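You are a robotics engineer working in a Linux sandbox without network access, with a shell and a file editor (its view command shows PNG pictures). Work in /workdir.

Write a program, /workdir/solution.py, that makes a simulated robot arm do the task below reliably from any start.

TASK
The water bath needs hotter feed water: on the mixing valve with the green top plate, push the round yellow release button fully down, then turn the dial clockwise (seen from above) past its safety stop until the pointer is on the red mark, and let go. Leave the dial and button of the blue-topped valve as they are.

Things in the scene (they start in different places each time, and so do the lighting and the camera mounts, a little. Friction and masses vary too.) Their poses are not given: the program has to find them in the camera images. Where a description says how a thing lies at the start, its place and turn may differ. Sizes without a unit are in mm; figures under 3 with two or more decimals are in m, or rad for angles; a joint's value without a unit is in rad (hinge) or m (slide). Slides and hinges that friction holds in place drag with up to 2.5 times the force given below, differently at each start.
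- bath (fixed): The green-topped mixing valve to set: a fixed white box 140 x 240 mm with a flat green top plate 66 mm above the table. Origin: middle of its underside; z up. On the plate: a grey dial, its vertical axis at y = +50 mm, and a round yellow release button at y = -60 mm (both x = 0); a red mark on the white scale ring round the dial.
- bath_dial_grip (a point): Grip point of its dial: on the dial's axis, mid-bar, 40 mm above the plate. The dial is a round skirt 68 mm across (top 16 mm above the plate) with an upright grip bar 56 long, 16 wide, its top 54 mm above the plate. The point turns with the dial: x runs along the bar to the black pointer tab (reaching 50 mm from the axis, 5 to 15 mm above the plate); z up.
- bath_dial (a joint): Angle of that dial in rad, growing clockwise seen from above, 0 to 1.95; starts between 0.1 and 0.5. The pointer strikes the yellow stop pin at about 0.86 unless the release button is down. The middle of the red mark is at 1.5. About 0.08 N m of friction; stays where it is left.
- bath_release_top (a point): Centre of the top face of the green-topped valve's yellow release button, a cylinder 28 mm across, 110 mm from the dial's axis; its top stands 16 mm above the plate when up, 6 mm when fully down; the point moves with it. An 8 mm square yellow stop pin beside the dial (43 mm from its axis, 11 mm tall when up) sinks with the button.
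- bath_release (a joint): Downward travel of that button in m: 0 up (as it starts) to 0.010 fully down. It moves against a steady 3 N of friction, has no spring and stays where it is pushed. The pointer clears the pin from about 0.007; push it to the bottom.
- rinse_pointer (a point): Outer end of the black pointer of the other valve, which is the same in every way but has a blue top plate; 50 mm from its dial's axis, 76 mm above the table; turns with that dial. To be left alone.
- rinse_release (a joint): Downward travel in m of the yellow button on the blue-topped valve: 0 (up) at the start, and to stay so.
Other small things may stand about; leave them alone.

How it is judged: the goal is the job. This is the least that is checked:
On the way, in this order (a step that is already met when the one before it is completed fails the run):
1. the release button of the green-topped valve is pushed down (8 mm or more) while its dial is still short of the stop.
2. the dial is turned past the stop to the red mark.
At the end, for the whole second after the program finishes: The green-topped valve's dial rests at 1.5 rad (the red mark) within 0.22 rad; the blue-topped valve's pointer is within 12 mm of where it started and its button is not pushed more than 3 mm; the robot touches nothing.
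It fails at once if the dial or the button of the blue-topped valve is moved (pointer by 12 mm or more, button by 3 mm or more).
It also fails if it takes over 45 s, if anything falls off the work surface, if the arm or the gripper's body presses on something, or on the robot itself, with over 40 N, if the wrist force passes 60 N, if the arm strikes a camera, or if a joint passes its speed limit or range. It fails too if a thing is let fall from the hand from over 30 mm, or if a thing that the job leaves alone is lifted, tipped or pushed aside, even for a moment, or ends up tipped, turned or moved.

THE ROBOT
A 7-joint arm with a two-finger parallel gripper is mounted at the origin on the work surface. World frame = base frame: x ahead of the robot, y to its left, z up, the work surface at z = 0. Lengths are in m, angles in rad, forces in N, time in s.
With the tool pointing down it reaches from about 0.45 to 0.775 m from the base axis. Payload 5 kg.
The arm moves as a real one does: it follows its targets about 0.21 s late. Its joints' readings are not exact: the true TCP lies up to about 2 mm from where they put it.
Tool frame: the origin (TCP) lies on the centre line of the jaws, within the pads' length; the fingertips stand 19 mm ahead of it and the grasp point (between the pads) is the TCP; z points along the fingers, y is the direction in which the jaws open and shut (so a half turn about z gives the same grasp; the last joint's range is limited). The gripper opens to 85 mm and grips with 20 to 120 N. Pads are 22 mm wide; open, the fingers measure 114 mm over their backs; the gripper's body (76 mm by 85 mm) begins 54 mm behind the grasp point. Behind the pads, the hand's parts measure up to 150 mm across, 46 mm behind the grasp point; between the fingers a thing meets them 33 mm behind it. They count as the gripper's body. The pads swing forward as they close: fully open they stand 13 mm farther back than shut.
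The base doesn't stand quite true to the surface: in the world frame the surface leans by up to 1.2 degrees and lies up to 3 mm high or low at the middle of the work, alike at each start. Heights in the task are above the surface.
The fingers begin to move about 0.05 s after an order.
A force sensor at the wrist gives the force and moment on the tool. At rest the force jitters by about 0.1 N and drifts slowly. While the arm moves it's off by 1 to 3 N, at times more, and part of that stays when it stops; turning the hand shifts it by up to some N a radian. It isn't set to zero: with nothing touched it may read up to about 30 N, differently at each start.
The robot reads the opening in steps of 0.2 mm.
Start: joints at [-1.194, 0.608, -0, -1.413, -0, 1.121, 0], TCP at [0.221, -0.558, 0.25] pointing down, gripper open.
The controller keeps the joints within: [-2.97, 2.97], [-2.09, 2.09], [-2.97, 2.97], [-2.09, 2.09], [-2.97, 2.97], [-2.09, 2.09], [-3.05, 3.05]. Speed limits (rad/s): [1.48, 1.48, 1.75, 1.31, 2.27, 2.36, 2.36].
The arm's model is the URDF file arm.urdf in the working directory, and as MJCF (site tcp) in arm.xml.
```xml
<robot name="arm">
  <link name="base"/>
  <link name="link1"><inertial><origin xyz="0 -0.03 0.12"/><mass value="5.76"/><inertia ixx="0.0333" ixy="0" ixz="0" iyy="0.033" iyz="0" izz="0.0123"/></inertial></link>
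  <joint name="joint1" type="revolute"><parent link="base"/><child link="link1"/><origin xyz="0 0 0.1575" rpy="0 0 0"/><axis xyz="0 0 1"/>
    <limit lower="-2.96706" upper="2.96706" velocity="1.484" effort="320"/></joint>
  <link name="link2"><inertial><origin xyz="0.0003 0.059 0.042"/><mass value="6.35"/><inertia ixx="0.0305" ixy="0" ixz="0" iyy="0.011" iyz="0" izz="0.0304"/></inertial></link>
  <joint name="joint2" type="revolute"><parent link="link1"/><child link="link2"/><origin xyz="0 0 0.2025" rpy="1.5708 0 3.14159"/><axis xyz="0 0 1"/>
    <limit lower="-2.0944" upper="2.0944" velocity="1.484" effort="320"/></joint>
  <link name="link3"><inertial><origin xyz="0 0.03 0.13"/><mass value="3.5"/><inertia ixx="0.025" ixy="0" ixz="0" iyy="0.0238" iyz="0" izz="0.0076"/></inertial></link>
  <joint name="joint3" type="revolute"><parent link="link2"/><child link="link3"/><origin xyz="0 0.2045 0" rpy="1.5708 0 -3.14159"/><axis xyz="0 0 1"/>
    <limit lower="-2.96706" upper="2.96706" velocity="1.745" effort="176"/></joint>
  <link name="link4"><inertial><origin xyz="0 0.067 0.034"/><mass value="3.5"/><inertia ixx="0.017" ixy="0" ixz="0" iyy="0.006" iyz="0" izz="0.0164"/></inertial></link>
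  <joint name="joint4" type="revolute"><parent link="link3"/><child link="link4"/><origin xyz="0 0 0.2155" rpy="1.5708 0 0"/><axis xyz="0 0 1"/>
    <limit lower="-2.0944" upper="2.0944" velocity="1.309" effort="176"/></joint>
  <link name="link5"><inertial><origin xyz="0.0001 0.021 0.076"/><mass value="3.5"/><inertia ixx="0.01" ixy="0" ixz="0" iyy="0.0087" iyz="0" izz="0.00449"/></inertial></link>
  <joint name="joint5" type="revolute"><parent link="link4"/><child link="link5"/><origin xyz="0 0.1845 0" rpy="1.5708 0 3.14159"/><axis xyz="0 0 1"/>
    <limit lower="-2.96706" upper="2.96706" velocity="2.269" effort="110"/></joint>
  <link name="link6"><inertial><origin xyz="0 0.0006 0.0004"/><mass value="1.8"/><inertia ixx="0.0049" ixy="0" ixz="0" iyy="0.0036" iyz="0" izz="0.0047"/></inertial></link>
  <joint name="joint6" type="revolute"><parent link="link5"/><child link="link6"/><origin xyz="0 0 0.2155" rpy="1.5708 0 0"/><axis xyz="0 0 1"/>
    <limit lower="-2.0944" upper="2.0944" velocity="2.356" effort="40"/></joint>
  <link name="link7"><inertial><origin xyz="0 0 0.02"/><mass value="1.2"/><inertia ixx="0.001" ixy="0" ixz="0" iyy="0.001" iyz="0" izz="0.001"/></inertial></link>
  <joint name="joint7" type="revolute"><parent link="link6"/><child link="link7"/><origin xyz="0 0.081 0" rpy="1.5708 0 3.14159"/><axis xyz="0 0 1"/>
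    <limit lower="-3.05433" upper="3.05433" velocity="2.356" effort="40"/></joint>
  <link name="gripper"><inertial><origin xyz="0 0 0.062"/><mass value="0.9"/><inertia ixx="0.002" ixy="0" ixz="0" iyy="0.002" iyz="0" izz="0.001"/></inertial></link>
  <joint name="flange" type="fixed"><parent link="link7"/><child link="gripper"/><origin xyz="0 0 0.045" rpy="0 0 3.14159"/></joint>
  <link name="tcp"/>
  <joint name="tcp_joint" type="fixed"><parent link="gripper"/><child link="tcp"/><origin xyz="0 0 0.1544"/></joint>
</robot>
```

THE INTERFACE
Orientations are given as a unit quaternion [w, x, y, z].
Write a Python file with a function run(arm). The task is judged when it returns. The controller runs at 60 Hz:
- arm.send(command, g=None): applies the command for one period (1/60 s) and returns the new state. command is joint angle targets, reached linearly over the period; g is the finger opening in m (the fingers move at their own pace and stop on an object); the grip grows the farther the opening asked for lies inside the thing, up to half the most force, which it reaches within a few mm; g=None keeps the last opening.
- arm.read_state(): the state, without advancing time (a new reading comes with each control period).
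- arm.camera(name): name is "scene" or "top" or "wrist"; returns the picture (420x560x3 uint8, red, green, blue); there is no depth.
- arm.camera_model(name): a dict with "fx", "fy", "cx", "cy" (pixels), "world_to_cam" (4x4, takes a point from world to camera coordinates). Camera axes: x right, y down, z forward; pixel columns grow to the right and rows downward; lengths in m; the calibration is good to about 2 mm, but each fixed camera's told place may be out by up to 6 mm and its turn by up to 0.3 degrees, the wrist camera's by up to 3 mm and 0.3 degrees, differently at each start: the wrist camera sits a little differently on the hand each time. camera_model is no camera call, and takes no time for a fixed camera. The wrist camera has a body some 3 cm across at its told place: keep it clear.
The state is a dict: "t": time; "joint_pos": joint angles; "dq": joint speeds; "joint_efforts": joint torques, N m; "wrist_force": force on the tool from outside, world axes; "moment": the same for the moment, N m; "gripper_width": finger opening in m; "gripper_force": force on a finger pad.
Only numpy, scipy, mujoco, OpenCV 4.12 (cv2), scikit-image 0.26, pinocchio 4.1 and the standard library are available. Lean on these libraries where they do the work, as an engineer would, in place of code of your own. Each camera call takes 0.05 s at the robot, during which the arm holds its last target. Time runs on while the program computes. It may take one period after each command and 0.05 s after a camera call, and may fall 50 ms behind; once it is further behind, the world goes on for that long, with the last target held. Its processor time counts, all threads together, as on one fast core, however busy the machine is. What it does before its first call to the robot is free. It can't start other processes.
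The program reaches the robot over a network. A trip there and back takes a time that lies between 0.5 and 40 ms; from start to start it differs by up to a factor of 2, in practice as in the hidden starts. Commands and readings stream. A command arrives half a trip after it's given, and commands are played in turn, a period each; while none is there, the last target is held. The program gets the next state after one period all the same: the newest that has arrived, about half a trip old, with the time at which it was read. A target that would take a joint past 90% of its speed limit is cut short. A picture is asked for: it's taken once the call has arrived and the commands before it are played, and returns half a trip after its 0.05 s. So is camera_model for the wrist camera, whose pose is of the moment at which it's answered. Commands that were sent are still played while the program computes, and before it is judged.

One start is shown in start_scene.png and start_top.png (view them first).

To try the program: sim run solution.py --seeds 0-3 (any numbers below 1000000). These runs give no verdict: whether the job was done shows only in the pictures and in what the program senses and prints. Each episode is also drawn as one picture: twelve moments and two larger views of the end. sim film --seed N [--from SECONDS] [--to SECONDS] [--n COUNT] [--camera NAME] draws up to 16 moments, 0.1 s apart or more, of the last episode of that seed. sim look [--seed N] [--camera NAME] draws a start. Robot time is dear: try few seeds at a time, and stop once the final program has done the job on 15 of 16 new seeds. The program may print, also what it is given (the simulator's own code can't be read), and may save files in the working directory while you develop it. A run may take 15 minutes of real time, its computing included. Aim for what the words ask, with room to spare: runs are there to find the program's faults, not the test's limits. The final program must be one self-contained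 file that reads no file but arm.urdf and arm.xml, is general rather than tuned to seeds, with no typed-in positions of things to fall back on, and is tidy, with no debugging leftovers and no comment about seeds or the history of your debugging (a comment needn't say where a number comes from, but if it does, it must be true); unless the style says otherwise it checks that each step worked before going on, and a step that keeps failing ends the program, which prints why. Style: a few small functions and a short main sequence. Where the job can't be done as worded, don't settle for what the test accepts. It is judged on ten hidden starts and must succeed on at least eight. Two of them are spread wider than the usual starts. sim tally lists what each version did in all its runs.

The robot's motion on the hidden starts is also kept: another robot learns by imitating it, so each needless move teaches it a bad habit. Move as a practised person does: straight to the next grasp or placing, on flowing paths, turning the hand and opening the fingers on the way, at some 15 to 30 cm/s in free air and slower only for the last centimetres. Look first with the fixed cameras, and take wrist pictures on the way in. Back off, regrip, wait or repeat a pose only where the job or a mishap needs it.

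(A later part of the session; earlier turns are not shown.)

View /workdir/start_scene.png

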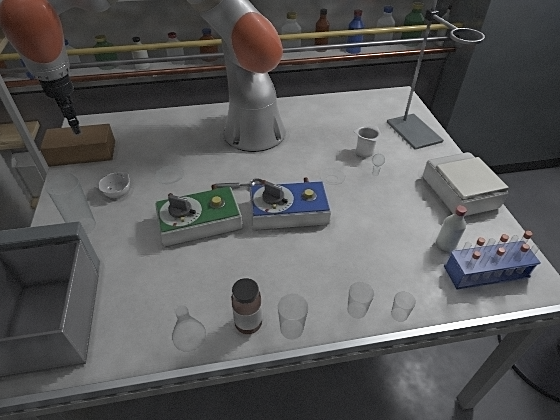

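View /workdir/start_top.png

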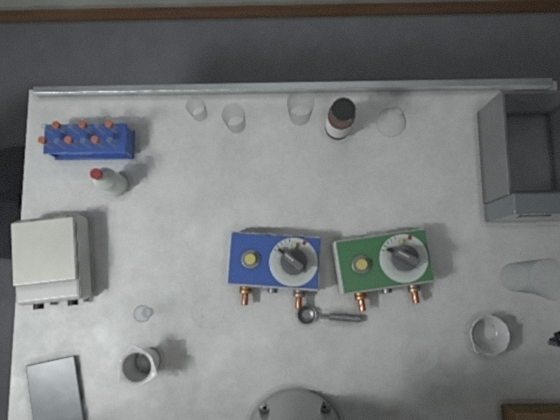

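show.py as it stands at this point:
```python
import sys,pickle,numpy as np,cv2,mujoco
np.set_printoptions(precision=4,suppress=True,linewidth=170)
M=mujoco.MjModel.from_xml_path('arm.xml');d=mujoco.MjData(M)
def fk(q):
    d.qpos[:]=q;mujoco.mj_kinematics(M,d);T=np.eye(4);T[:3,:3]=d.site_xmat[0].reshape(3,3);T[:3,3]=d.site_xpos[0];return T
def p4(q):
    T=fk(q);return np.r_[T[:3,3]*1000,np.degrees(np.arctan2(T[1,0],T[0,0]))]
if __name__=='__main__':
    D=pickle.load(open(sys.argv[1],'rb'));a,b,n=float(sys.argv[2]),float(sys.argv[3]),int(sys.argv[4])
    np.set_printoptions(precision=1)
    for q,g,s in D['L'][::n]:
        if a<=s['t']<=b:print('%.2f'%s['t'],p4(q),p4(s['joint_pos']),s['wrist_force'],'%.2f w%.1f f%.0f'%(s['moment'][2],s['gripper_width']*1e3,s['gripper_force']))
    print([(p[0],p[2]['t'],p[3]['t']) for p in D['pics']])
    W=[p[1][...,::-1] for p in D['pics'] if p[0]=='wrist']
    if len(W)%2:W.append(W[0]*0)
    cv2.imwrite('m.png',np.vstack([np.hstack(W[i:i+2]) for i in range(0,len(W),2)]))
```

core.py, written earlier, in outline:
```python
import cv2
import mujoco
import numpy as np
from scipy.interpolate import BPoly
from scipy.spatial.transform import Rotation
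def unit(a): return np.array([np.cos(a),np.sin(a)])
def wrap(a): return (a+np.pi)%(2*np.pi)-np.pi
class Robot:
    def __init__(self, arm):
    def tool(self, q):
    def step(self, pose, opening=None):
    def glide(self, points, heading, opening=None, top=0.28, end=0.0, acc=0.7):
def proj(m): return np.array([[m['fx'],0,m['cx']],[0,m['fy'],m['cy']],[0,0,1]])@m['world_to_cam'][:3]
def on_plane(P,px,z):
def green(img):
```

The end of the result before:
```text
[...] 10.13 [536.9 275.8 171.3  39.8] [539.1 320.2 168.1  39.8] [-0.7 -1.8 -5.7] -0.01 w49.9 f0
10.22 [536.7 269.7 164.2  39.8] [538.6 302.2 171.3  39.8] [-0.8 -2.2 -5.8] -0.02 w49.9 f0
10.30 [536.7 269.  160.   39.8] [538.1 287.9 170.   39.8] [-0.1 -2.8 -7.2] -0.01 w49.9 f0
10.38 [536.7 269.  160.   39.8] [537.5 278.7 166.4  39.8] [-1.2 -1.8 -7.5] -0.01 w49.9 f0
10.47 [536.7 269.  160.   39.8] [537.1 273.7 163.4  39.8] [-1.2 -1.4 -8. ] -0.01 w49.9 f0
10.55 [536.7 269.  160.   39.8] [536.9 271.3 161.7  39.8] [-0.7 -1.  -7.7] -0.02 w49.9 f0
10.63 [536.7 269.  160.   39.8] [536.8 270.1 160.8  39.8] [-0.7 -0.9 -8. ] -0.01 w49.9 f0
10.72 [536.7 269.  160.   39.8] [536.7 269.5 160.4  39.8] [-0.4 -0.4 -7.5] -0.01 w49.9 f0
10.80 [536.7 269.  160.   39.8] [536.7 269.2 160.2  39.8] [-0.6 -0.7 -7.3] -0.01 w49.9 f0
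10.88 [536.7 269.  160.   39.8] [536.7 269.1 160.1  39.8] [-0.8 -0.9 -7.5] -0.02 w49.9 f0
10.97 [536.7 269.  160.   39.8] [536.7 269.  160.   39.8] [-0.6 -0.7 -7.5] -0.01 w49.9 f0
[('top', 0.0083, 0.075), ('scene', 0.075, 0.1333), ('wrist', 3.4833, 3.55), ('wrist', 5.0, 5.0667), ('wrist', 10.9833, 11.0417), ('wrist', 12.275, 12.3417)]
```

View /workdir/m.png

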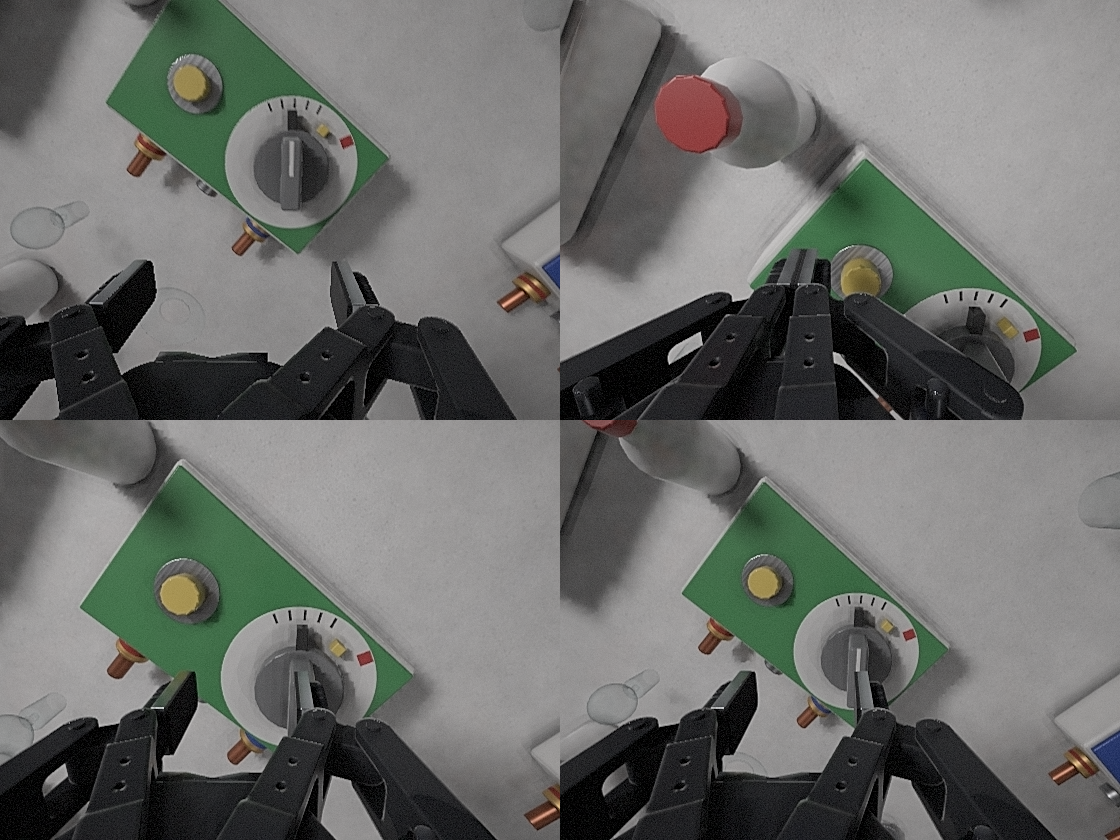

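```bash
cd /workdir; cat > cal.py <<'E'
from show import *
from core import *
from scipy.optimize import least_squares
from scipy.interpolate import CubicHermiteSpline
from skimage.measure import find_contours
def local(p,v):
    c,s=np.cos(v[3]),np.sin(v[3]);return (p-v[:2])@np.array([[c,-s],[s,c]])
def fit(img,P,v0,free=False):
    g=green(img);px=np.vstack(find_contours(g,0.5*np.median(g[g>.1])))[:,::-1]
    def res(v):
        L,W,R=v[4:] if free else DIM
        p=local(on_plane(P,px,.066 if free else v[2]),v)
        e=np.stack([np.max(abs(p)-[L,W],1),R-np.linalg.norm(p-[.05,0],axis=1)])
        return e.max(0)
    v=np.r_[v0,DIM] if free else np.array(v0)
    for s in (.005,.001): r=least_squares(res,v,loss='cauchy',f_scale=s,x_scale=.01);v=r.x
    return v,(abs(r.fun)<.0015).sum(),len(px)
DIM=[.114,.064,.06]
for f,v0 in (('d/r2148937.pkl',[.538,.275,.066,4.686]),('d/r2148888.pkl',[.535,-.295,.066,4.97])):
    D=pickle.load(open(f,'rb'));ms=[m for m in D['models'] if m[0]=='wrist']
    X=[m[1]['world_to_cam']@fk(m[2]['joint_pos']) for m in ms];print([np.linalg.inv(x)[:3,3] for x in X])
    print('top',fit(D['pics'][0][1],proj(D['models'][1][1]),v0,True))
    for n,img,b,a,_ in D['pics'][2:]:
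        sp=CubicHermiteSpline([b['t'],a['t']],[b['joint_pos'],a['joint_pos']],[b['dq'],a['dq']])
        for dt in ((0,.025,.05) if abs(a['dq']).max()>.05 else (0,)):
            m=dict(ms[0][1]);m['world_to_cam']=X[0]@np.linalg.inv(fk(sp(a['t']-dt)))
            print(a['t'],dt,fit(img,proj(m),v0,True),fit(img,proj(m),v0))
E
python cal.py
```

```text
[array([ 0.0723,  0.02  , -0.124 ]), array([ 0.0723,  0.0199, -0.124 ]), array([ 0.0723,  0.02  , -0.124 ]), array([ 0.0723,  0.02  , -0.124 ])]
top (array([   0.5367,    0.2744, -760.6605,    4.6843,    0.1133,    0.0644,    0.0635]), np.int64(341), 460)
3.55 0 (array([ 0.5325,  0.2821, 23.7144,  4.6884,  0.1134,  0.0641,  0.0625]), np.int64(1436), 1669) (array([0.5327, 0.2816, 0.066 , 4.6909]), np.int64(1038), 1669)
3.55 0.025 (array([ 0.5308,  0.2765, -4.6414,  4.6852,  0.1136,  0.0642,  0.0626]), np.int64(1436), 1669) (array([0.531 , 0.2759, 0.0665, 4.6877]), np.int64(1038), 1669)
3.55 0.05 (array([0.529 , 0.2704, 4.7738, 4.6813, 0.1137, 0.0643, 0.0626]), np.int64(1436), 1669) (array([0.5293, 0.2699, 0.0669, 4.6839]), np.int64(1038), 1669)
5.0667 0 (array([0.5278, 0.2691, 2.6584, 4.6823, 0.1162, 0.0659, 0.0631]), np.int64(971), 1379) (array([0.5303, 0.2719, 0.0694, 4.6841]), np.int64(870), 1379)
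11.0417 0 (array([  0.5292,   0.2696, -32.9904,   4.6777,   0.1144,   0.0642,   0.0626]), np.int64(1474), 1822) (array([0.5298, 0.2696, 0.0668, 4.6826]), np.int64(1192), 1822)
12.3417 0 (array([ 0.5291,  0.2692, -4.7155,  4.678 ,  0.1144,  0.0642,  0.0627]), np.int64(1275), 1503) (array([0.5297, 0.2693, 0.0672, 4.6815]), np.int64(983), 1503)
[array([ 0.0723,  0.0199, -0.124 ]), array([ 0.0723,  0.02  , -0.124 ])]
top (array([  0.5361,  -0.2923, 101.779 ,   4.9754,   0.1145,   0.0643,   0.0616]), np.int64(364), 470)
1.7 0 (array([ 0.5429, -0.2866, 56.1472,  5.0231,  0.1149,  0.0649,  0.0629]), np.int64(1349), 1599) (array([ 0.5416, -0.2857,  0.0697,  5.0218]), np.int64(972), 1599)
1.7 0.025 (array([  0.5401,  -0.2939, -35.1556,   5.003 ,   0.1153,   0.0651,   0.0631]), np.int64(1344), 1599) (array([ 0.5386, -0.2927,  0.0706,  5.0018]), np.int64(972), 1599)
1.7 0.05 (array([  0.5371,  -0.3019, -55.0898,   4.9795,   0.1156,   0.0653,   0.0633]), np.int64(1343), 1599) (array([ 0.5353, -0.3005,  0.0716,  4.9784]), np.int64(972), 1599)
3.225 0 (array([ 0.5386, -0.3055, -0.078 ,  4.9767,  0.1181,  0.0648,  0.0619]), np.int64(876), 1313) (array([ 0.5383, -0.2999,  0.0727,  4.9785]), np.int64(870), 1313)
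```

```bash
cd /workdir; cat > solution.py <<'E'
"""Push the release button of the green-topped valve and turn its dial to the red mark.

The top camera finds the valve, a wrist picture on the way in refines it, and the wrist force
tells when the button is down and keeps the hand centred on the dial.
Lengths are in m. Headings are in rad, anticlockwise from the world's x axis.
"""
from dataclasses import dataclass

import cv2
import mujoco
import numpy as np
from scipy.interpolate import BPoly, CubicHermiteSpline
from scipy.ndimage import gaussian_filter1d, map_coordinates
from scipy.optimize import least_squares
from scipy.spatial.transform import Rotation
from skimage.measure import find_contours, label

# The valve. Its own axis runs from the button to the dial; heights count from the plate.
PLATE_HEIGHT, PLATE_HALF_SIZE, RING_RADIUS = 0.066, (0.114, 0.064), 0.062
DIAL_ALONG, BUTTON_ALONG = 0.050, -0.060
BUTTON_UP, BUTTON_DOWN = 0.016, 0.006
BAR_TOP, BAR_WIDTH, GRIP_HEIGHT = 0.054, 0.016, 0.042
MARK_BEARING = 1.07  # of the red mark from the valve's axis
USUAL_TURN = 1.2     # from the middle of the dial's starting range to the mark

# The robot.
DT, CAMERA_TIME, FINGERTIP = 1 / 60, 0.05, 0.019
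TOP_SPEED, ACCELERATION, TOP_TURN_RATE = 0.28, 0.7, 2.0
OPEN, GRIP = 0.046, BAR_WIDTH - 0.002
VIEW_HEIGHT = 0.22
TRIES = 3


class StepFailed(Exception):
    pass


def require(condition, why):
    if not condition:
        raise StepFailed(why)


def unit(heading):
    return np.array([np.cos(heading), np.sin(heading)])


def wrap(angle):
    return (angle + np.pi) % (2 * np.pi) - np.pi


def ease(share):
    return share**2 * (3 - 2 * share)


@dataclass
class Valve:
    centre: np.ndarray  # middle of the top plate
    axis: float         # headings of the valve's axis, the pointer and the red mark
    pointer: float
    mark: float

    def point(self, along, height):
        return self.centre + np.r_[along * unit(self.axis), height]


class Robot:
    """Moves the tool, always pointing down, and takes wrist pictures."""

    def __init__(self, arm):
        self.model = mujoco.MjModel.from_xml_path("arm.xml")
        self.data = mujoco.MjData(self.model)
        self.arm = arm
        self.lens = arm.camera_model("wrist")
        self.state = arm.read_state()
        self.q = np.array(self.state["joint_pos"])
        tool = self.tool(self.q)
        self.tool_to_cam = self.lens["world_to_cam"] @ tool
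        self.target, self.heading, self.speed = tool[:3, 3], np.arctan2(tool[1, 0], tool[0, 0]), 0.0

    def tool(self, q):
        self.data.qpos[:] = q
        mujoco.mj_kinematics(self.model, self.data)
        frame = np.eye(4)
        frame[:3, :3], frame[:3, 3] = self.data.site_xmat[0].reshape(3, 3), self.data.site_xpos[0]
        return frame

    @property
    def position(self):
        return self.tool(self.state["joint_pos"])[:3, 3]

    def step(self, target, heading, opening=None):
        """Command one period. Joint 3 stays put, which keeps the elbow up."""
        goal = Rotation.from_euler("xz", [np.pi, heading]).as_matrix()
        jacobian = np.zeros((6, 7))
        for _ in range(2):
            tool = self.tool(self.q)
            mujoco.mj_comPos(self.model, self.data)
            mujoco.mj_jacSite(self.model, self.data, jacobian[:3], jacobian[3:], 0)
            jacobian[:, 2] = 0
            error = np.r_[target - tool[:3, 3], Rotation.from_matrix(goal @ tool[:3, :3].T).as_rotvec()]
            self.q = self.q + np.linalg.solve(jacobian.T @ jacobian + 1e-5 * np.eye(7), jacobian.T @ error)
        self.target, self.heading = np.array(target), heading
        self.state = self.arm.send(self.q, opening)

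    def hold(self, seconds, opening=None):
        self.speed = 0.0
        for _ in range(round(seconds / DT)):
            self.step(self.target, self.heading, opening)

    def glide(self, points, heading=None, opening=None, end_speed=0.0):
        """Follow the Bezier curve from the present target by way of the control points."""
        curve = BPoly(np.array([self.target, *points])[:, None], [0, 1])(np.linspace(0, 1, 200))
        along = np.r_[0, np.cumsum(np.linalg.norm(np.diff(curve, axis=0), axis=1))]
        length, done, start = along[-1], 0.0, self.heading
        turn = 0.0 if heading is None else heading - start
        top = min(TOP_SPEED, TOP_TURN_RATE * length / (1.5 * abs(turn) + 1e-9))
        while done < length:
            braking = np.sqrt(end_speed**2 + 2 * ACCELERATION * (length - done))
            self.speed = min(top, self.speed + ACCELERATION * DT, braking)
            done = min(done + self.speed * DT, length)
            target = np.array([np.interp(done, along, values) for values in curve.T])
            self.step(target, start + turn * ease(done / length), opening)

    def picture(self):
        """A wrist picture and its projection matrix for the moment at which it was taken."""
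        before = self.state
        image = self.arm.camera("wrist")
        self.state = self.arm.read_state()
        motion = CubicHermiteSpline(*([s[key] for s in (before, self.state)] for key in ("t", "joint_pos", "dq")))
        tool = self.tool(motion(self.state["t"] - CAMERA_TIME))
        return image, projection(self.lens, self.tool_to_cam @ np.linalg.inv(tool))


# ---------------------------------------------------------------- seeing

def projection(lens, world_to_cam):
    return np.array([[lens["fx"], 0, lens["cx"]], [0, lens["fy"], lens["cy"]], [0, 0, 1]]) @ world_to_cam[:3]


def to_plane(camera, pixels, z):
    """World x, y of the (row, column) pixels on the level plane at height z."""
    homography = np.c_[camera[:, :2], camera[:, 2] * z + camera[:, 3]]
    return cv2.perspectiveTransform(pixels[:, None, ::-1].astype(float), np.linalg.inv(homography))[:, 0]


def tint(image, channel):
    """How far one colour channel stands out from the other two, whatever the brightness."""
    colours = list(cv2.split(cv2.GaussianBlur(image, (0, 0), 0.8).astype(np.float32)))
    own = colours.pop(channel)
    return (own - np.maximum(*colours)) / (own + 10)


def find_valve(arm):
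    """Rough pose of the valve: the green patch of the plate's size in the top picture."""
    lens = arm.camera_model("top")
    camera = projection(lens, lens["world_to_cam"])
    for _ in range(TRIES):
        green = tint(arm.camera("top"), 1)
        for level in (0.14, 0.10, 0.07, 0.20):
            mask = green > level
            patches = label(cv2.dilate(mask.astype(np.uint8), np.ones((13, 13)))) * mask
            for patch in 1 + np.flatnonzero(np.bincount(patches.ravel())[1:] > 500):
                points = to_plane(camera, np.argwhere(patches == patch), PLATE_HEIGHT)
                centre, size, angle = cv2.minAreaRect(points.astype(np.float32))
                if np.allclose(sorted(size, reverse=True), 2 * np.array(PLATE_HALF_SIZE), atol=0.02):
                    axis = np.radians(angle) + (np.pi / 2 if size[1] > size[0] else 0)
                    if (points.mean(axis=0) - centre) @ unit(axis) > 0:  # the dial's end has less green
                        axis += np.pi
                    mark = wrap(axis + MARK_BEARING)
                    return Valve(np.r_[centre, PLATE_HEIGHT], axis, mark + USUAL_TURN, mark)
    raise StepFailed("the top camera shows no green plate")


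def fit_plate(image, camera, valve):
    """Fit the plate's rim and the scale ring to the outline of the green in the picture."""
    green = tint(image, 1)
    require(np.sum(green > 0.08) > 2000, "the wrist camera shows no green plate")
    edge = np.vstack(find_contours(green, 0.5 * np.median(green[green > 0.08])))[::3]

    def misfit(pose):
        local = (to_plane(camera, edge, pose[2]) - pose[:2]) @ np.c_[unit(pose[3]), unit(pose[3] + np.pi / 2)]
        beyond_rim = np.max(np.abs(local) - PLATE_HALF_SIZE, axis=1)
        return np.maximum(beyond_rim, RING_RADIUS - np.linalg.norm(local - [DIAL_ALONG, 0], axis=1))

    pose = np.r_[valve.centre, valve.axis]
    for scale in (0.005, 0.001):
        pose = least_squares(misfit, pose, loss="cauchy", f_scale=scale, x_scale=[1, 1, 1, 10],
                             ftol=1e-4, max_nfev=20).x
    require(np.sum(np.abs(misfit(pose)) < 0.0015) > 150 and np.linalg.norm(pose[:3] - valve.centre) < 0.03,
            "the green in the wrist picture does not fit the plate")
    valve.centre, valve.axis = pose[:3], pose[3]


def find_on_ring(score, camera, centre, radii, near):
    """Heading, close to the one expected, at which a band round the dial scores highest."""
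    headings = near + np.linspace(-0.6, 0.6, 121)
    points = np.array([np.c_[centre[:2] + r * unit(headings).T, np.full(121, centre[2]), np.ones(121)]
                       for r in np.linspace(*radii, 5)]) @ camera.T
    band = map_coordinates(score, [points[..., 1] / points[..., 2], points[..., 0] / points[..., 2]], order=1)
    profile = gaussian_filter1d(band.mean(axis=0), 7)
    return headings[profile.argmax()], profile.max() - np.median(profile)


def look(robot, valve):
    """Update the valve's pose, its pointer and its mark from a wrist picture."""
    image, camera = robot.picture()
    fit_plate(image, camera, valve)
    darkness = -np.log(cv2.cvtColor(image, cv2.COLOR_RGB2GRAY) + np.float32(10))
    pointer, dark = find_on_ring(darkness, camera, valve.point(DIAL_ALONG, 0.010), (0.039, 0.047), valve.pointer)
    mark, red = find_on_ring(tint(image, 0), camera, valve.point(DIAL_ALONG, 0), (0.052, 0.057), valve.mark)
    require(dark > 0.2 and red > 0.08, "the pointer or the red mark cannot be made out")
    valve.pointer, valve.mark = pointer, mark


# ---------------------------------------------------------------- doing

def approach(robot, valve):
    """Sweep to a spot short of the button, from where the wrist camera sees the whole plate."""
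    button = valve.point(BUTTON_ALONG, 0)[:2]
    way = button - robot.target[:2]
    view = np.r_[button - 0.10 * way / np.linalg.norm(way), VIEW_HEIGHT]
    robot.glide([np.r_[(robot.target[:2] + view[:2]) / 2, robot.target[2]], view], valve.pointer, end_speed=0.12)


def press_button(robot, valve):
    """Push the button with the shut fingertips until it bottoms."""
    top, bottom = (valve.point(BUTTON_ALONG, height + FINGERTIP) for height in (BUTTON_UP, BUTTON_DOWN))
    above = np.r_[top[:2], robot.target[2] - 0.02]
    robot.glide([above, top + [0, 0, 0.05], top + [0, 0, 0.012]], valve.pointer, 0.0, end_speed=0.07)
    heights, forces, push = [], [], 0.0
    while push < 12 and robot.target[2] > bottom[2] - 0.010:
        speed = np.clip(5 * (robot.target[2] - bottom[2] - 0.002), 0.005, 0.07)
        robot.step(robot.target - [0, 0, speed * DT], robot.heading)
        heights.append(robot.position[2])
        forces.append(robot.state["wrist_force"][2])
        free = np.median(forces[:15])
        push = forces[-1] - free
    robot.speed = 0.0
    robot.glide([top + [0, 0, 0.010]], end_speed=0.15)
    require(push >= 12, "the fingertips did not meet the button")
    travel = np.array(heights)[np.array(forces) - free < 1.5][-1] - heights[-1]
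    require(travel > 0.008 or abs(heights[-1] - bottom[2]) < 0.003, "the button did not go fully down")
    valve.centre[2] += heights[-1] - bottom[2]


def give_way(robot, free, heading, opening=None):
    """One period in which the hand yields to sideways force, and so centres on the dial."""
    force = (robot.state["wrist_force"] - free)[:2]
    size = np.linalg.norm(force)
    require(size < 40, "the dial pushes too hard against the hand")
    target = robot.target.copy()
    target[:2] += 0.0003 * DT * force * max(0.0, 1 - 2.5 / (size + 1e-9))
    robot.step(target, heading, opening)


def grasp_dial(robot, valve):
    """Hop over the dial's bar and grip it. Returns the wrist force read just before touching."""
    grip, clear = (valve.point(DIAL_ALONG, height) for height in (GRIP_HEIGHT, BAR_TOP + FINGERTIP + 0.006))
    crest = clear + [0, 0, 0.04]
    robot.glide([np.r_[robot.target[:2], crest[2]], crest, crest, clear], valve.pointer, OPEN, end_speed=0.10)
    robot.glide([grip])
    for opening in np.linspace(OPEN, BAR_WIDTH + 0.012, 15):
        robot.step(grip, robot.heading, opening)
    free = robot.state["wrist_force"].copy()
    for opening in np.r_[np.linspace(BAR_WIDTH + 0.012, GRIP, 30), np.full(10, GRIP)]:
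        give_way(robot, free, robot.heading, opening)
    require(abs(robot.state["gripper_width"] - BAR_WIDTH) < 0.004 and robot.state["gripper_force"] > 5,
            "the fingers did not close on the dial's bar")
    return free


def twist(robot, valve, free):
    """Turn the gripped dial by what the pointer lacks to the mark."""
    start, turn, slack = robot.heading, valve.mark - valve.pointer, robot.state["moment"][2]
    shares = np.linspace(0, 1, round((0.4 + 0.9 * abs(turn)) / DT))
    for share in np.r_[shares, np.ones(20)]:
        give_way(robot, free, start + turn * ease(share))
        valve.pointer = robot.heading
        require(abs(robot.state["moment"][2] - slack) < 1.0, "the dial is blocked")


def turn_dial(robot, valve):
    """Grip the dial, turn it until the wrist camera sees the pointer on the mark, and let go."""
    try:
        free = grasp_dial(robot, valve)
        for _ in range(TRIES):
            twist(robot, valve, free)
            look(robot, valve)
            if abs(valve.pointer - valve.mark) < 0.08:
                return
        raise StepFailed("the pointer does not reach the red mark")
    finally:
        robot.hold(0.15, OPEN)
        robot.glide([valve.point(DIAL_ALONG, BAR_TOP + FINGERTIP + 0.04)])


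def attempt(step, robot, valve):
    """Do a step; after a failure, rise, look afresh and try it again."""
    for tried in range(TRIES):
        try:
            if tried:
                robot.glide([np.r_[valve.point(DIAL_ALONG, 0)[:2], VIEW_HEIGHT]] if robot.target[2] > 0.15 else
                            [np.r_[robot.target[:2], VIEW_HEIGHT]] * 2, opening=OPEN)
                robot.hold(0.5)
                look(robot, valve)
            return step(robot, valve)
        except StepFailed as why:
            print(f"{step.__name__}, try {tried + 1}: {why}")
    raise StepFailed(f"{step.__name__} failed {TRIES} times")


def run(arm):
    robot = Robot(arm)
    try:
        valve = find_valve(arm)
        approach(robot, valve)
        for step in (look, press_button, turn_dial):
            attempt(step, robot, valve)
        print(f"Done: the pointer is {abs(valve.pointer - valve.mark):.2f} rad from the red mark.")
    except StepFailed as why:
        print(f"Stopped: {why}")
E
cat > off.py <<'E'
from show import *
import solution as S,time,glob
class A:
    def __init__(s,i,m):s.i=i;s.m=m
    def camera(s,n):return s.i
    def camera_model(s,n):return s.m
for f in ('d/r2148937.pkl','d/r2148888.pkl'):
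    D=pickle.load(open(f,'rb'));ms=[m for m in D['models'] if m[0]=='wrist']
    t=time.process_time();v=S.find_valve(A(D['pics'][0][1],D['models'][1][1]));print(v,time.process_time()-t)
    for n,img,b,a,_ in D['pics'][2:]:
        class R:
            def picture(s):
                sp=S.CubicHermiteSpline([b['t'],a['t']],[b['joint_pos'],a['joint_pos']],[b['dq'],a['dq']])
                return img,S.projection(ms[0][1],ms[0][1]['world_to_cam']@fk(ms[0][2]['joint_pos'])@np.linalg.inv(fk(sp(a['t']-.05))))
        t=time.process_time()
        try:S.look(R(),v)
        except S.StepFailed as e:print(e)
        print(v,S.wrap(v.mark-v.axis),v.pointer-v.mark,time.process_time()-t)
m=D['models'][1][1]
for i in range(1,9):print(S.find_valve(A(cv2.imread(f'pics/look_{i}.png')[...,::-1].copy(),m)))
E
python off.py
```

```text
Valve(centre=array([0.5366, 0.2734, 0.066 ]), axis=np.float64(4.6828249628076115), pointer=np.float64(0.6696396556280255), mark=np.float64(-0.5303603443719744)) 0.016584611999999943
Valve(centre=array([0.5291, 0.2704, 0.0667]), axis=np.float64(4.68179742886358), pointer=np.float64(0.6496396556280255), mark=np.float64(-0.4803603443719744)) 1.1210275339440319 1.13 0.01920664499999991
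Valve(centre=array([0.5299, 0.2719, 0.0697]), axis=np.float64(4.681027674039371), pointer=np.float64(0.6396396556280255), mark=np.float64(-0.5103603443719743)) 1.091797288768241 1.15 0.01788557199999996
Valve(centre=array([0.5295, 0.2698, 0.0667]), axis=np.float64(4.678499541201154), pointer=np.float64(0.6396396556280255), mark=np.float64(-0.5003603443719743)) 1.1043254216064584 1.1399999999999997 0.017042212
Valve(centre=array([0.5294, 0.2695, 0.067 ]), axis=np.float64(4.678598458204564), pointer=np.float64(0.6296396556280255), mark=np.float64(-0.4903603443719743)) 1.1142265046030477 1.1199999999999997 0.015968769999999965
Valve(centre=array([ 0.5357, -0.2917,  0.066 ]), axis=np.float64(4.975984387378231), pointer=np.float64(0.9627990801986452), mark=np.float64(-0.23720091980135471)) 0.009021029999999985
Valve(centre=array([ 0.5358, -0.301 ,  0.0711]), axis=np.float64(4.9812488161983195), pointer=np.float64(1.2327990801986453), mark=np.float64(-0.18720091980135467)) 1.1147355711799118 1.42 0.016494977999999882
Valve(centre=array([ 0.538 , -0.3002,  0.0732]), axis=np.float64(4.976008948516787), pointer=np.float64(1.3927990801986452), mark=np.float64(-0.2072009198013547)) 1.0999754388614447 1.5999999999999999 0.015540782999999836
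Valve(centre=array([ 0.5355, -0.2919,  0.066 ]), axis=np.float64(4.973452619998435), pointer=np.float64(0.9602673128188488), mark=np.float64(-0.23973268718115115))
Traceback (most recent call last):
  File "/workdir/off.py", line 20, in <module>
    for i in range(1,9):print(S.find_valve(A(cv2.imread(f'pics/look_{i}.png')[...,::-1].copy(),m)))
                              ~~~~~~~~~~~~^^^^^^^^^^^^^^^^^^^^^^^^^^^^^^^^^^^^^^^^^^^^^^^^^^^^^^^^
  File "/workdir/solution.py", line 171, in find_valve
    raise StepFailed("the top camera shows no green plate")
solution.StepFailed: the top camera shows no green plate
```

```bash
cd /workdir; sed -i 's/MARK_BEARING = 1.07/MARK_BEARING = 1.11/' solution.py; for s in $(seq 100 129); do sim look --seed $s --camera top >/dev/null; done; cat > off2.py <<'E'
from show import *
import solution as S,glob
for f in ('d/r2148937.pkl','d/r2148888.pkl'):
    m=pickle.load(open(f,'rb'))['models'][1][1];print(m)
cam=S.projection(m,m['world_to_cam']);T=[]
for i in [*range(1,9),*range(11,41)]:
    im=cv2.imread(f'pics/look_{i}.png');g=S.tint(im,1);out=[]
    for level in (.14,.1,.07):
        mask=g>level;P=S.label(cv2.dilate(mask.astype('u1'),np.ones((13,13))))*mask
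        for p in 1+np.flatnonzero(np.bincount(P.ravel())[1:]>500):
            c,s,a=cv2.minAreaRect(S.to_plane(cam,np.argwhere(P==p),.066).astype('f4'));out.append((level,round(max(s)*1e3),round(min(s)*1e3)))
    print(i,'%.2f'%np.median(g[g>.1]),np.array(c),out)
    if i>10:T.append(cv2.resize(im[60:340],None,fx=.6,fy=.6))
cv2.imwrite('m.png',np.vstack([np.hstack(T[k:k+5]) for k in range(0,30,5)]))
E
python off2.py
```

View /workdir/m.png

```text
{'fx': 462.3579567716345, 'fy': 462.3579567716345, 'cx': 282.5765996935885, 'cy': 217.67126161874876, 'world_to_cam': array([[ 0.0141, -0.9994,  0.0332, -0.0044],
       [-0.988 , -0.019 , -0.153 ,  0.5566],
       [ 0.1535, -0.0306, -0.9877,  1.1756],
       [ 0.    ,  0.    ,  0.    ,  1.    ]])}
{'fx': 462.3579567716345, 'fy': 462.3579567716345, 'cx': 282.5765996935885, 'cy': 217.67126161874876, 'world_to_cam': array([[-0.02  , -0.9998,  0.0022,  0.0297],
       [-0.9872,  0.0194, -0.1581,  0.5493],
       [ 0.1581, -0.0053, -0.9874,  1.169 ],
       [ 0.    ,  0.    ,  0.    ,  1.    ]])}
1 0.27 [ 0.5351 -0.2921] [(0.14, 141, 129), (0.1, 231, 132), (0.07, 235, 137)]
2 0.24 [0.5432 0.332 ] [(0.14, 134, 128), (0.1, 141, 133), (0.07, 148, 136)]
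3 0.27 [ 0.5876 -0.2787] [(0.14, 144, 132), (0.1, 239, 137), (0.07, 243, 142)]
4 0.25 [0.5443 0.2348] [(0.14, 134, 128), (0.1, 143, 133), (0.07, 233, 135)]
5 0.25 [ 0.5997 -0.2568] [(0.14, 140, 132), (0.1, 145, 135), (0.07, 236, 139)]
6 0.23 [0.4515 0.2513] [(0.14, 136, 130), (0.1, 143, 134), (0.07, 237, 138)]
7 0.26 [ 0.5959 -0.2787] [(0.14, 143, 134), (0.1, 238, 138), (0.07, 242, 143)]
8 0.26 [0.5674 0.3101] [(0.14, 146, 136), (0.1, 242, 139), (0.07, 245, 142)]
11 0.23 [0.6178 0.1588] [(0.14, 136, 132), (0.1, 144, 136), (0.07, 237, 140)]
12 0.26 [ 0.4924 -0.2824] [(0.14, 143, 135), (0.1, 154, 139), (0.07, 242, 142)]
13 0.21 [0.447  0.2448] [(0.14, 131, 126), (0.1, 139, 130), (0.07, 232, 133)]
14 0.28 [ 0.6341 -0.0955] [(0.14, 147, 136), (0.1, 239, 140), (0.07, 244, 143)]
15 0.23 [0.592  0.2222] [(0.14, 136, 126), (0.1, 142, 132), (0.07, 149, 137)]
16 0.26 [0.6088 0.141 ] [(0.14, 142, 132), (0.1, 236, 136), (0.07, 240, 139)]
17 0.25 [ 0.6296 -0.1695] [(0.14, 142, 131), (0.1, 235, 136), (0.07, 242, 141)]
18 0.26 [0.6402 0.1234] [(0.14, 137, 130), (0.1, 145, 135), (0.07, 237, 139)]
19 0.20 [0.4982 0.2567] [(0.14, 133, 128), (0.1, 141, 133), (0.07, 147, 136)]
20 0.24 [ 0.533  -0.2689] [(0.14, 134, 128), (0.1, 140, 132), (0.07, 146, 135)]
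21 0.25 [ 0.4806 -0.1103] [(0.14, 138, 131), (0.1, 144, 135), (0.07, 239, 138)]
22 0.25 [0.5444 0.1826] [(0.14, 135, 129), (0.1, 144, 133), (0.07, 236, 137)]
23 0.27 [0.6449 0.1959] [(0.14, 141, 132), (0.1, 148, 136), (0.07, 240, 139)]
24 0.22 [0.4479 0.137 ] [(0.14, 131, 125), (0.1, 137, 129), (0.07, 146, 132)]
25 0.26 [ 0.6547 -0.2802] [(0.14, 147, 135), (0.1, 240, 140), (0.07, 247, 145)]
26 0.25 [ 0.4497 -0.269 ] [(0.14, 147, 135), (0.1, 243, 139), (0.07, 247, 146)]
27 0.20 [0.553  0.1569] [(0.14, 136, 131), (0.1, 147, 135), (0.07, 239, 139)]
28 0.27 [0.5576 0.1956] [(0.14, 141, 133), (0.1, 237, 137), (0.07, 242, 140)]
29 0.26 [ 0.66   -0.2201] [(0.14, 146, 134), (0.1, 239, 139), (0.07, 243, 144)]
30 0.26 [0.5536 0.1513] [(0.14, 143, 133), (0.1, 149, 138), (0.07, 241, 142)]
31 0.25 [0.545  0.0824] [(0.14, 135, 129), (0.1, 143, 132), (0.07, 236, 136)]
32 0.26 [0.5622 0.2776] [(0.14, 139, 132), (0.1, 234, 136), (0.07, 238, 139)]
33 0.20 [0.5529 0.1407] [(0.14, 129, 125), (0.1, 138, 130), (0.07, 233, 135)]
34 0.25 [ 0.4885 -0.277 ] [(0.14, 133, 127), (0.1, 227, 130), (0.07, 231, 134)]
35 0.26 [ 0.5057 -0.1699] [(0.14, 142, 132), (0.1, 149, 135), (0.07, 241, 139)]
36 0.16 [0.5788 0.2923] [(0.14, 127, 126), (0.1, 140, 131), (0.07, 240, 136)]
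37 0.25 [0.613  0.1887] [(0.14, 134, 127), (0.1, 141, 130), (0.07, 234, 137)]
38 0.22 [0.604 0.153] [(0.14, 136, 129), (0.1, 143, 133), (0.07, 235, 137)]
39 0.26 [ 0.5925 -0.1086] [(0.14, 137, 131), (0.1, 145, 135), (0.07, 237, 138)]
40 0.26 [ 0.608  -0.1752] [(0.14, 140, 131), (0.1, 148, 134), (0.07, 239, 138)]
```

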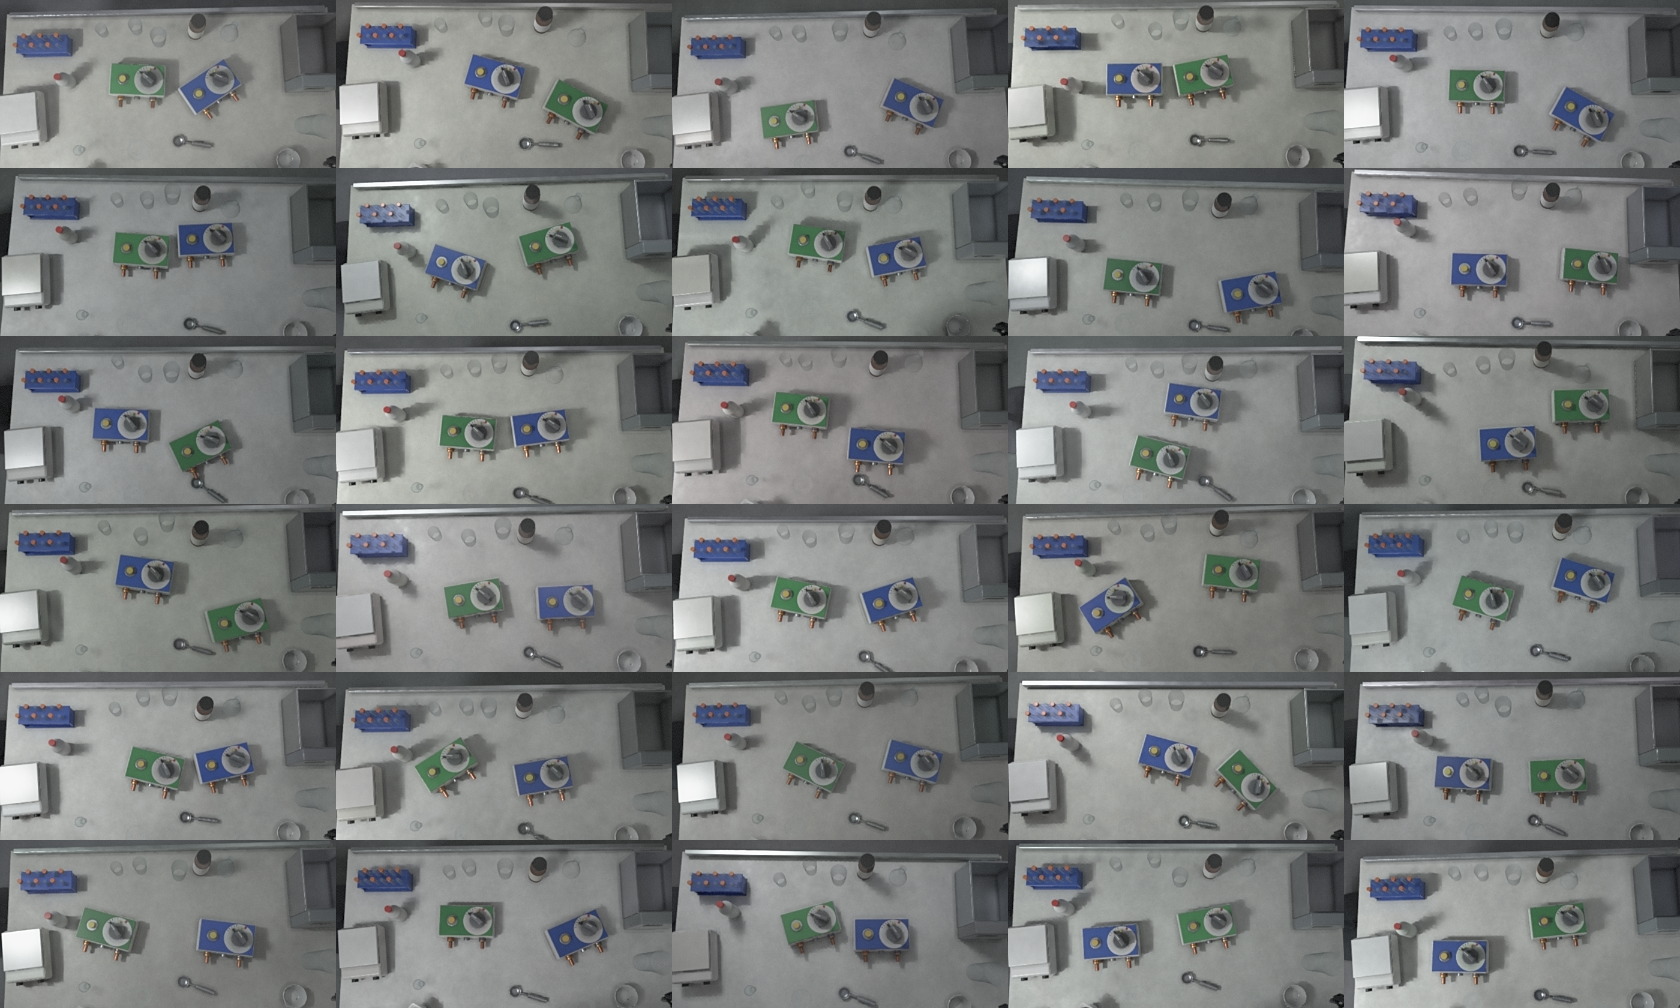

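```bash
cd /workdir; python - <<'E'
s=open('solution.py').read()
s=s.replace('''    """How far one colour channel stands out from the other two, whatever the brightness."""
    colours = list(cv2.split(cv2.GaussianBlur(image, (0, 0), 0.8).astype(np.float32)))
''','''    """How far one colour channel stands out from the other two, whatever the light."""
    sample = image[::8, ::8].reshape(-1, 3) + 1.0
    cast = np.median(sample / sample.mean(axis=1, keepdims=True), axis=0)
    colours = [plane / np.float32(c) for plane, c in zip(cv2.split(cv2.GaussianBlur(image, (0, 0), 0.8)), cast)]
''')
s=s.replace('''        for level in (0.14, 0.10, 0.07, 0.20):
            mask = green > level
            patches = label(cv2.dilate(mask.astype(np.uint8), np.ones((13, 13)))) * mask
''','''        for level in (0.10, 0.07, 0.14, 0.05):
            mask = cv2.medianBlur((green > level).astype(np.uint8), 3)
            patches = label(cv2.dilate(mask, np.ones((31, 31)))) * mask  # joins what the ring cuts apart
''')
open('solution.py','w').write(s)
s=open('off2.py').read().replace("mask=g>level;P=S.label(cv2.dilate(mask.astype('u1'),np.ones((13,13))))","mask=cv2.medianBlur((g>level).astype('u1'),3);P=S.label(cv2.dilate(mask,np.ones((31,31))))").replace("(.14,.1,.07)","(.1,.07,.14,.05)")
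open('off2.py','w').write(s)
E
python off2.py | tail -38; python off.py
cat > mk.sh <<'E'
cat solution.py log.py > t.py
cat >> t.py <<'F'
_run=run
_look=look
def look(robot,valve):
    _look(robot,valve);print('look',np.round(valve.centre,4),'turn left %.2f'%(valve.pointer-valve.mark),'bearing %.2f'%wrap(valve.mark-valve.axis))
def run(arm):
    arm=Spy(arm)
    try:_run(arm)
    finally:arm.save()
F
E
sh mk.sh; sim run t.py --seeds 1-2
```

```text
1 0.27 [ 0.5354 -0.2922] [(0.1, 231, 131), (0.07, 233, 134), (0.14, 228, 128), (0.05, 237, 137)]
2 0.24 [0.5408 0.2885] [(0.1, 234, 131), (0.07, 237, 134), (0.14, 229, 128), (0.05, 240, 138)]
3 0.26 [ 0.5876 -0.279 ] [(0.1, 236, 134), (0.07, 239, 137), (0.14, 232, 130), (0.05, 241, 141)]
4 0.25 [0.5431 0.2353] [(0.1, 228, 131), (0.07, 233, 135), (0.14, 224, 126), (0.05, 234, 137)]
5 0.25 [ 0.6    -0.2573] [(0.1, 231, 133), (0.07, 235, 137), (0.14, 228, 130), (0.05, 237, 140)]
6 0.23 [0.4516 0.2519] [(0.1, 232, 134), (0.07, 235, 137), (0.14, 228, 130), (0.05, 237, 140)]
7 0.26 [ 0.5958 -0.279 ] [(0.1, 238, 137), (0.07, 240, 141), (0.14, 233, 133), (0.05, 244, 144)]
8 0.24 [0.5673 0.3098] [(0.1, 238, 135), (0.07, 241, 139), (0.14, 234, 132), (0.05, 244, 142)]
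11 0.21 [0.6177 0.1586] [(0.1, 231, 133), (0.07, 233, 137), (0.14, 226, 129), (0.05, 237, 140)]
12 0.24 [ 0.4924 -0.2833] [(0.1, 237, 136), (0.07, 239, 139), (0.14, 233, 132), (0.05, 243, 142)]
13 0.21 [0.4472 0.2449] [(0.1, 228, 129), (0.07, 231, 133), (0.14, 224, 125), (0.05, 233, 135)]
14 0.25 [ 0.6339 -0.0963] [(0.1, 236, 137), (0.07, 240, 140), (0.14, 233, 133), (0.05, 243, 143)]
15 0.24 [0.5904 0.179 ] [(0.1, 235, 133), (0.07, 237, 137), (0.14, 230, 129), (0.05, 240, 139)]
16 0.26 [0.6084 0.1413] [(0.1, 236, 135), (0.07, 240, 138), (0.14, 233, 132), (0.05, 241, 142)]
17 0.23 [ 0.6294 -0.1698] [(0.1, 232, 132), (0.07, 236, 135), (0.14, 228, 128), (0.05, 239, 139)]
18 0.24 [0.6404 0.1232] [(0.1, 229, 132), (0.07, 233, 135), (0.14, 226, 128), (0.05, 236, 138)]
19 0.19 [0.4927 0.2121] [(0.1, 231, 131), (0.07, 236, 134), (0.14, 228, 127), (0.05, 238, 136)]
20 0.25 [ 0.5284 -0.3114] [(0.1, 229, 132), (0.07, 233, 135), (0.14, 225, 128), (0.05, 234, 138)]
21 0.25 [ 0.4807 -0.1103] [(0.1, 234, 135), (0.07, 239, 138), (0.14, 231, 131), (0.05, 241, 140)]
22 0.23 [0.5444 0.1821] [(0.1, 229, 130), (0.07, 231, 133), (0.14, 225, 127), (0.05, 234, 135)]
23 0.26 [0.6444 0.1957] [(0.1, 235, 136), (0.07, 239, 139), (0.14, 231, 132), (0.05, 242, 142)]
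24 0.21 [0.437  0.0961] [(0.1, 226, 128), (0.07, 229, 131), (0.14, 222, 124), (0.05, 232, 134)]
25 0.25 [ 0.6546 -0.2797] [(0.1, 240, 137), (0.07, 242, 141), (0.14, 235, 134), (0.05, 245, 145)]
26 0.23 [ 0.4493 -0.2689] [(0.1, 239, 135), (0.07, 243, 139), (0.14, 235, 131), (0.05, 246, 144)]
27 0.20 [0.5531 0.1569] [(0.1, 235, 134), (0.07, 239, 138), (0.14, 230, 130), (0.05, 242, 140)]
28 0.27 [0.5571 0.1956] [(0.1, 237, 136), (0.07, 240, 139), (0.14, 233, 132), (0.05, 244, 143)]
29 0.24 [ 0.6596 -0.2202] [(0.1, 237, 136), (0.07, 240, 140), (0.14, 233, 133), (0.05, 243, 144)]
30 0.26 [0.5538 0.1511] [(0.1, 237, 136), (0.07, 240, 140), (0.14, 233, 132), (0.05, 243, 143)]
31 0.24 [0.545  0.0824] [(0.1, 231, 131), (0.07, 234, 135), (0.14, 228, 128), (0.05, 237, 137)]
32 0.25 [0.5621 0.2774] [(0.1, 233, 134), (0.07, 236, 138), (0.14, 229, 131), (0.05, 239, 140)]
33 0.19 [0.5531 0.1406] [(0.1, 226, 128), (0.07, 230, 132), (0.14, 222, 124), (0.05, 233, 136)]
34 0.24 [ 0.4885 -0.2769] [(0.1, 226, 129), (0.07, 229, 131), (0.14, 222, 126), (0.05, 231, 134)]
35 0.26 [ 0.5062 -0.17  ] [(0.1, 237, 135), (0.07, 241, 139), (0.14, 234, 132), (0.05, 243, 141)]
36 0.15 [0.5786 0.2921] [(0.1, 231, 129), (0.07, 235, 133), (0.14, 223, 123), (0.05, 240, 136)]
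37 0.25 [0.6124 0.1886] [(0.1, 230, 132), (0.07, 234, 136), (0.14, 226, 127), (0.05, 236, 138)]
38 0.23 [0.6044 0.1533] [(0.1, 232, 133), (0.07, 235, 136), (0.14, 228, 129), (0.05, 238, 139)]
39 0.25 [ 0.5924 -0.1087] [(0.1, 232, 133), (0.07, 235, 137), (0.14, 228, 129), (0.05, 238, 140)]
40 0.25 [ 0.6082 -0.175 ] [(0.1, 234, 133), (0.07, 237, 137), (0.14, 230, 130), (0.05, 239, 140)]
Valve(centre=array([0.5367, 0.2734, 0.066 ]), axis=np.float64(4.681308292566811), pointer=np.float64(0.7081229853872244), mark=np.float64(-0.49187701461277555)) 0.009895589999999954
Valve(centre=array([0.5291, 0.2704, 0.0666]), axis=np.float64(4.681824763245216), pointer=np.float64(0.6481229853872245), mark=np.float64(-0.47187701461277554)) 1.129483529321595 1.12 0.021783662000000037
Valve(centre=array([0.5299, 0.2719, 0.0697]), axis=np.float64(4.6809959510367545), pointer=np.float64(0.6481229853872245), mark=np.float64(-0.5118770146127755)) 1.0903123415300566 1.16 0.019349034999999848
Valve(centre=array([0.5295, 0.2698, 0.0667]), axis=np.float64(4.6784367127251665), pointer=np.float64(0.6381229853872245), mark=np.float64(-0.49187701461277544)) 1.1128715798416442 1.13 0.019353511999999906
Valve(centre=array([0.5294, 0.2695, 0.067 ]), axis=np.float64(4.678755975108594), pointer=np.float64(0.6281229853872244), mark=np.float64(-0.49187701461277544)) 1.112552317458217 1.1199999999999999 0.016910218000000032
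Valve(centre=array([ 0.5357, -0.2923,  0.066 ]), axis=np.float64(4.973425339242018), pointer=np.float64(1.0002400320624332), mark=np.float64(-0.19975996793756678)) 0.005767631000000106
Valve(centre=array([ 0.5358, -0.301 ,  0.0712]), axis=np.float64(4.981480424801598), pointer=np.float64(1.2302400320624334), mark=np.float64(-0.18975996793756678)) 1.1119449144404214 1.4200000000000002 0.014963304999999982
Valve(centre=array([ 0.538 , -0.3002,  0.0732]), axis=np.float64(4.976013897125943), pointer=np.float64(1.4002400320624333), mark=np.float64(-0.2097599679375668)) 1.0974114421160763 1.61 0.014613789999999849
Valve(centre=array([ 0.5355, -0.2922,  0.066 ]), axis=np.float64(4.969309773317193), pointer=np.float64(0.9961244661376074), mark=np.float64(-0.20387553386239254))
Valve(centre=array([0.5403, 0.288 , 0.066 ]), axis=np.float64(4.641965014308907), pointer=np.float64(0.6687797071293218), mark=np.float64(-0.5312202928706782))
Valve(centre=array([ 0.5875, -0.2785,  0.066 ]), axis=np.float64(4.919523757727141), pointer=np.float64(0.9463384505475545), mark=np.float64(-0.25366154945244546))
Valve(centre=array([0.5432, 0.2348, 0.066 ]), axis=np.float64(4.70857959476144), pointer=np.float64(0.7353942875818553), mark=np.float64(-0.46460571241814463))
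Valve(centre=array([ 0.5997, -0.2567,  0.066 ]), axis=np.float64(4.355872803678272), pointer=np.float64(0.38268749649868705), mark=np.float64(-0.8173125035013129))
Valve(centre=array([0.4512, 0.2516, 0.066 ]), axis=np.float64(5.0067866583489), pointer=np.float64(1.0336013511693138), mark=np.float64(-0.1663986488306861))
Valve(centre=array([ 0.5959, -0.279 ,  0.066 ]), axis=np.float64(4.389880838166366), pointer=np.float64(0.41669553098677947), mark=np.float64(-0.7833044690132205))
Valve(centre=array([0.5674, 0.3094, 0.066 ]), axis=np.float64(4.806749854457025), pointer=np.float64(0.8335645472774391), mark=np.float64(-0.36643545272256084))
seed 1: ran (10.7 s)
  peaks (forces smoothed over 0.04 s; joint_speed as a share of its limit): {'wrist_N': 24.64, 'joint_speed': 0.67}
  printed:
    look [ 0.5357 -0.3014  0.0711] turn left 1.42 bearing 1.11
    look [ 0.5394 -0.2999  0.0714] turn left -0.05 bearing 1.13
    Done: the pointer is 0.05 rad from the red mark.
    d/r2152125.pkl
seed 2: ran (11.67 s)
  peaks (forces smoothed over 0.04 s; joint_speed as a share of its limit): {'wrist_N': 20.09, 'joint_speed': 0.5}
  printed:
    look [0.5291 0.2705 0.0668] turn left 1.12 bearing 1.13
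    look [0.5289 0.2723 0.0673] turn left -0.03 bearing 1.13
    Done: the pointer is 0.03 rad from the red mark.
    d/r2152138.pkl
seed 1 drawn, picture: /workdir/pics/film_5_1.png
seed 2 drawn, picture: /workdir/pics/film_5_2.png
2 run
```

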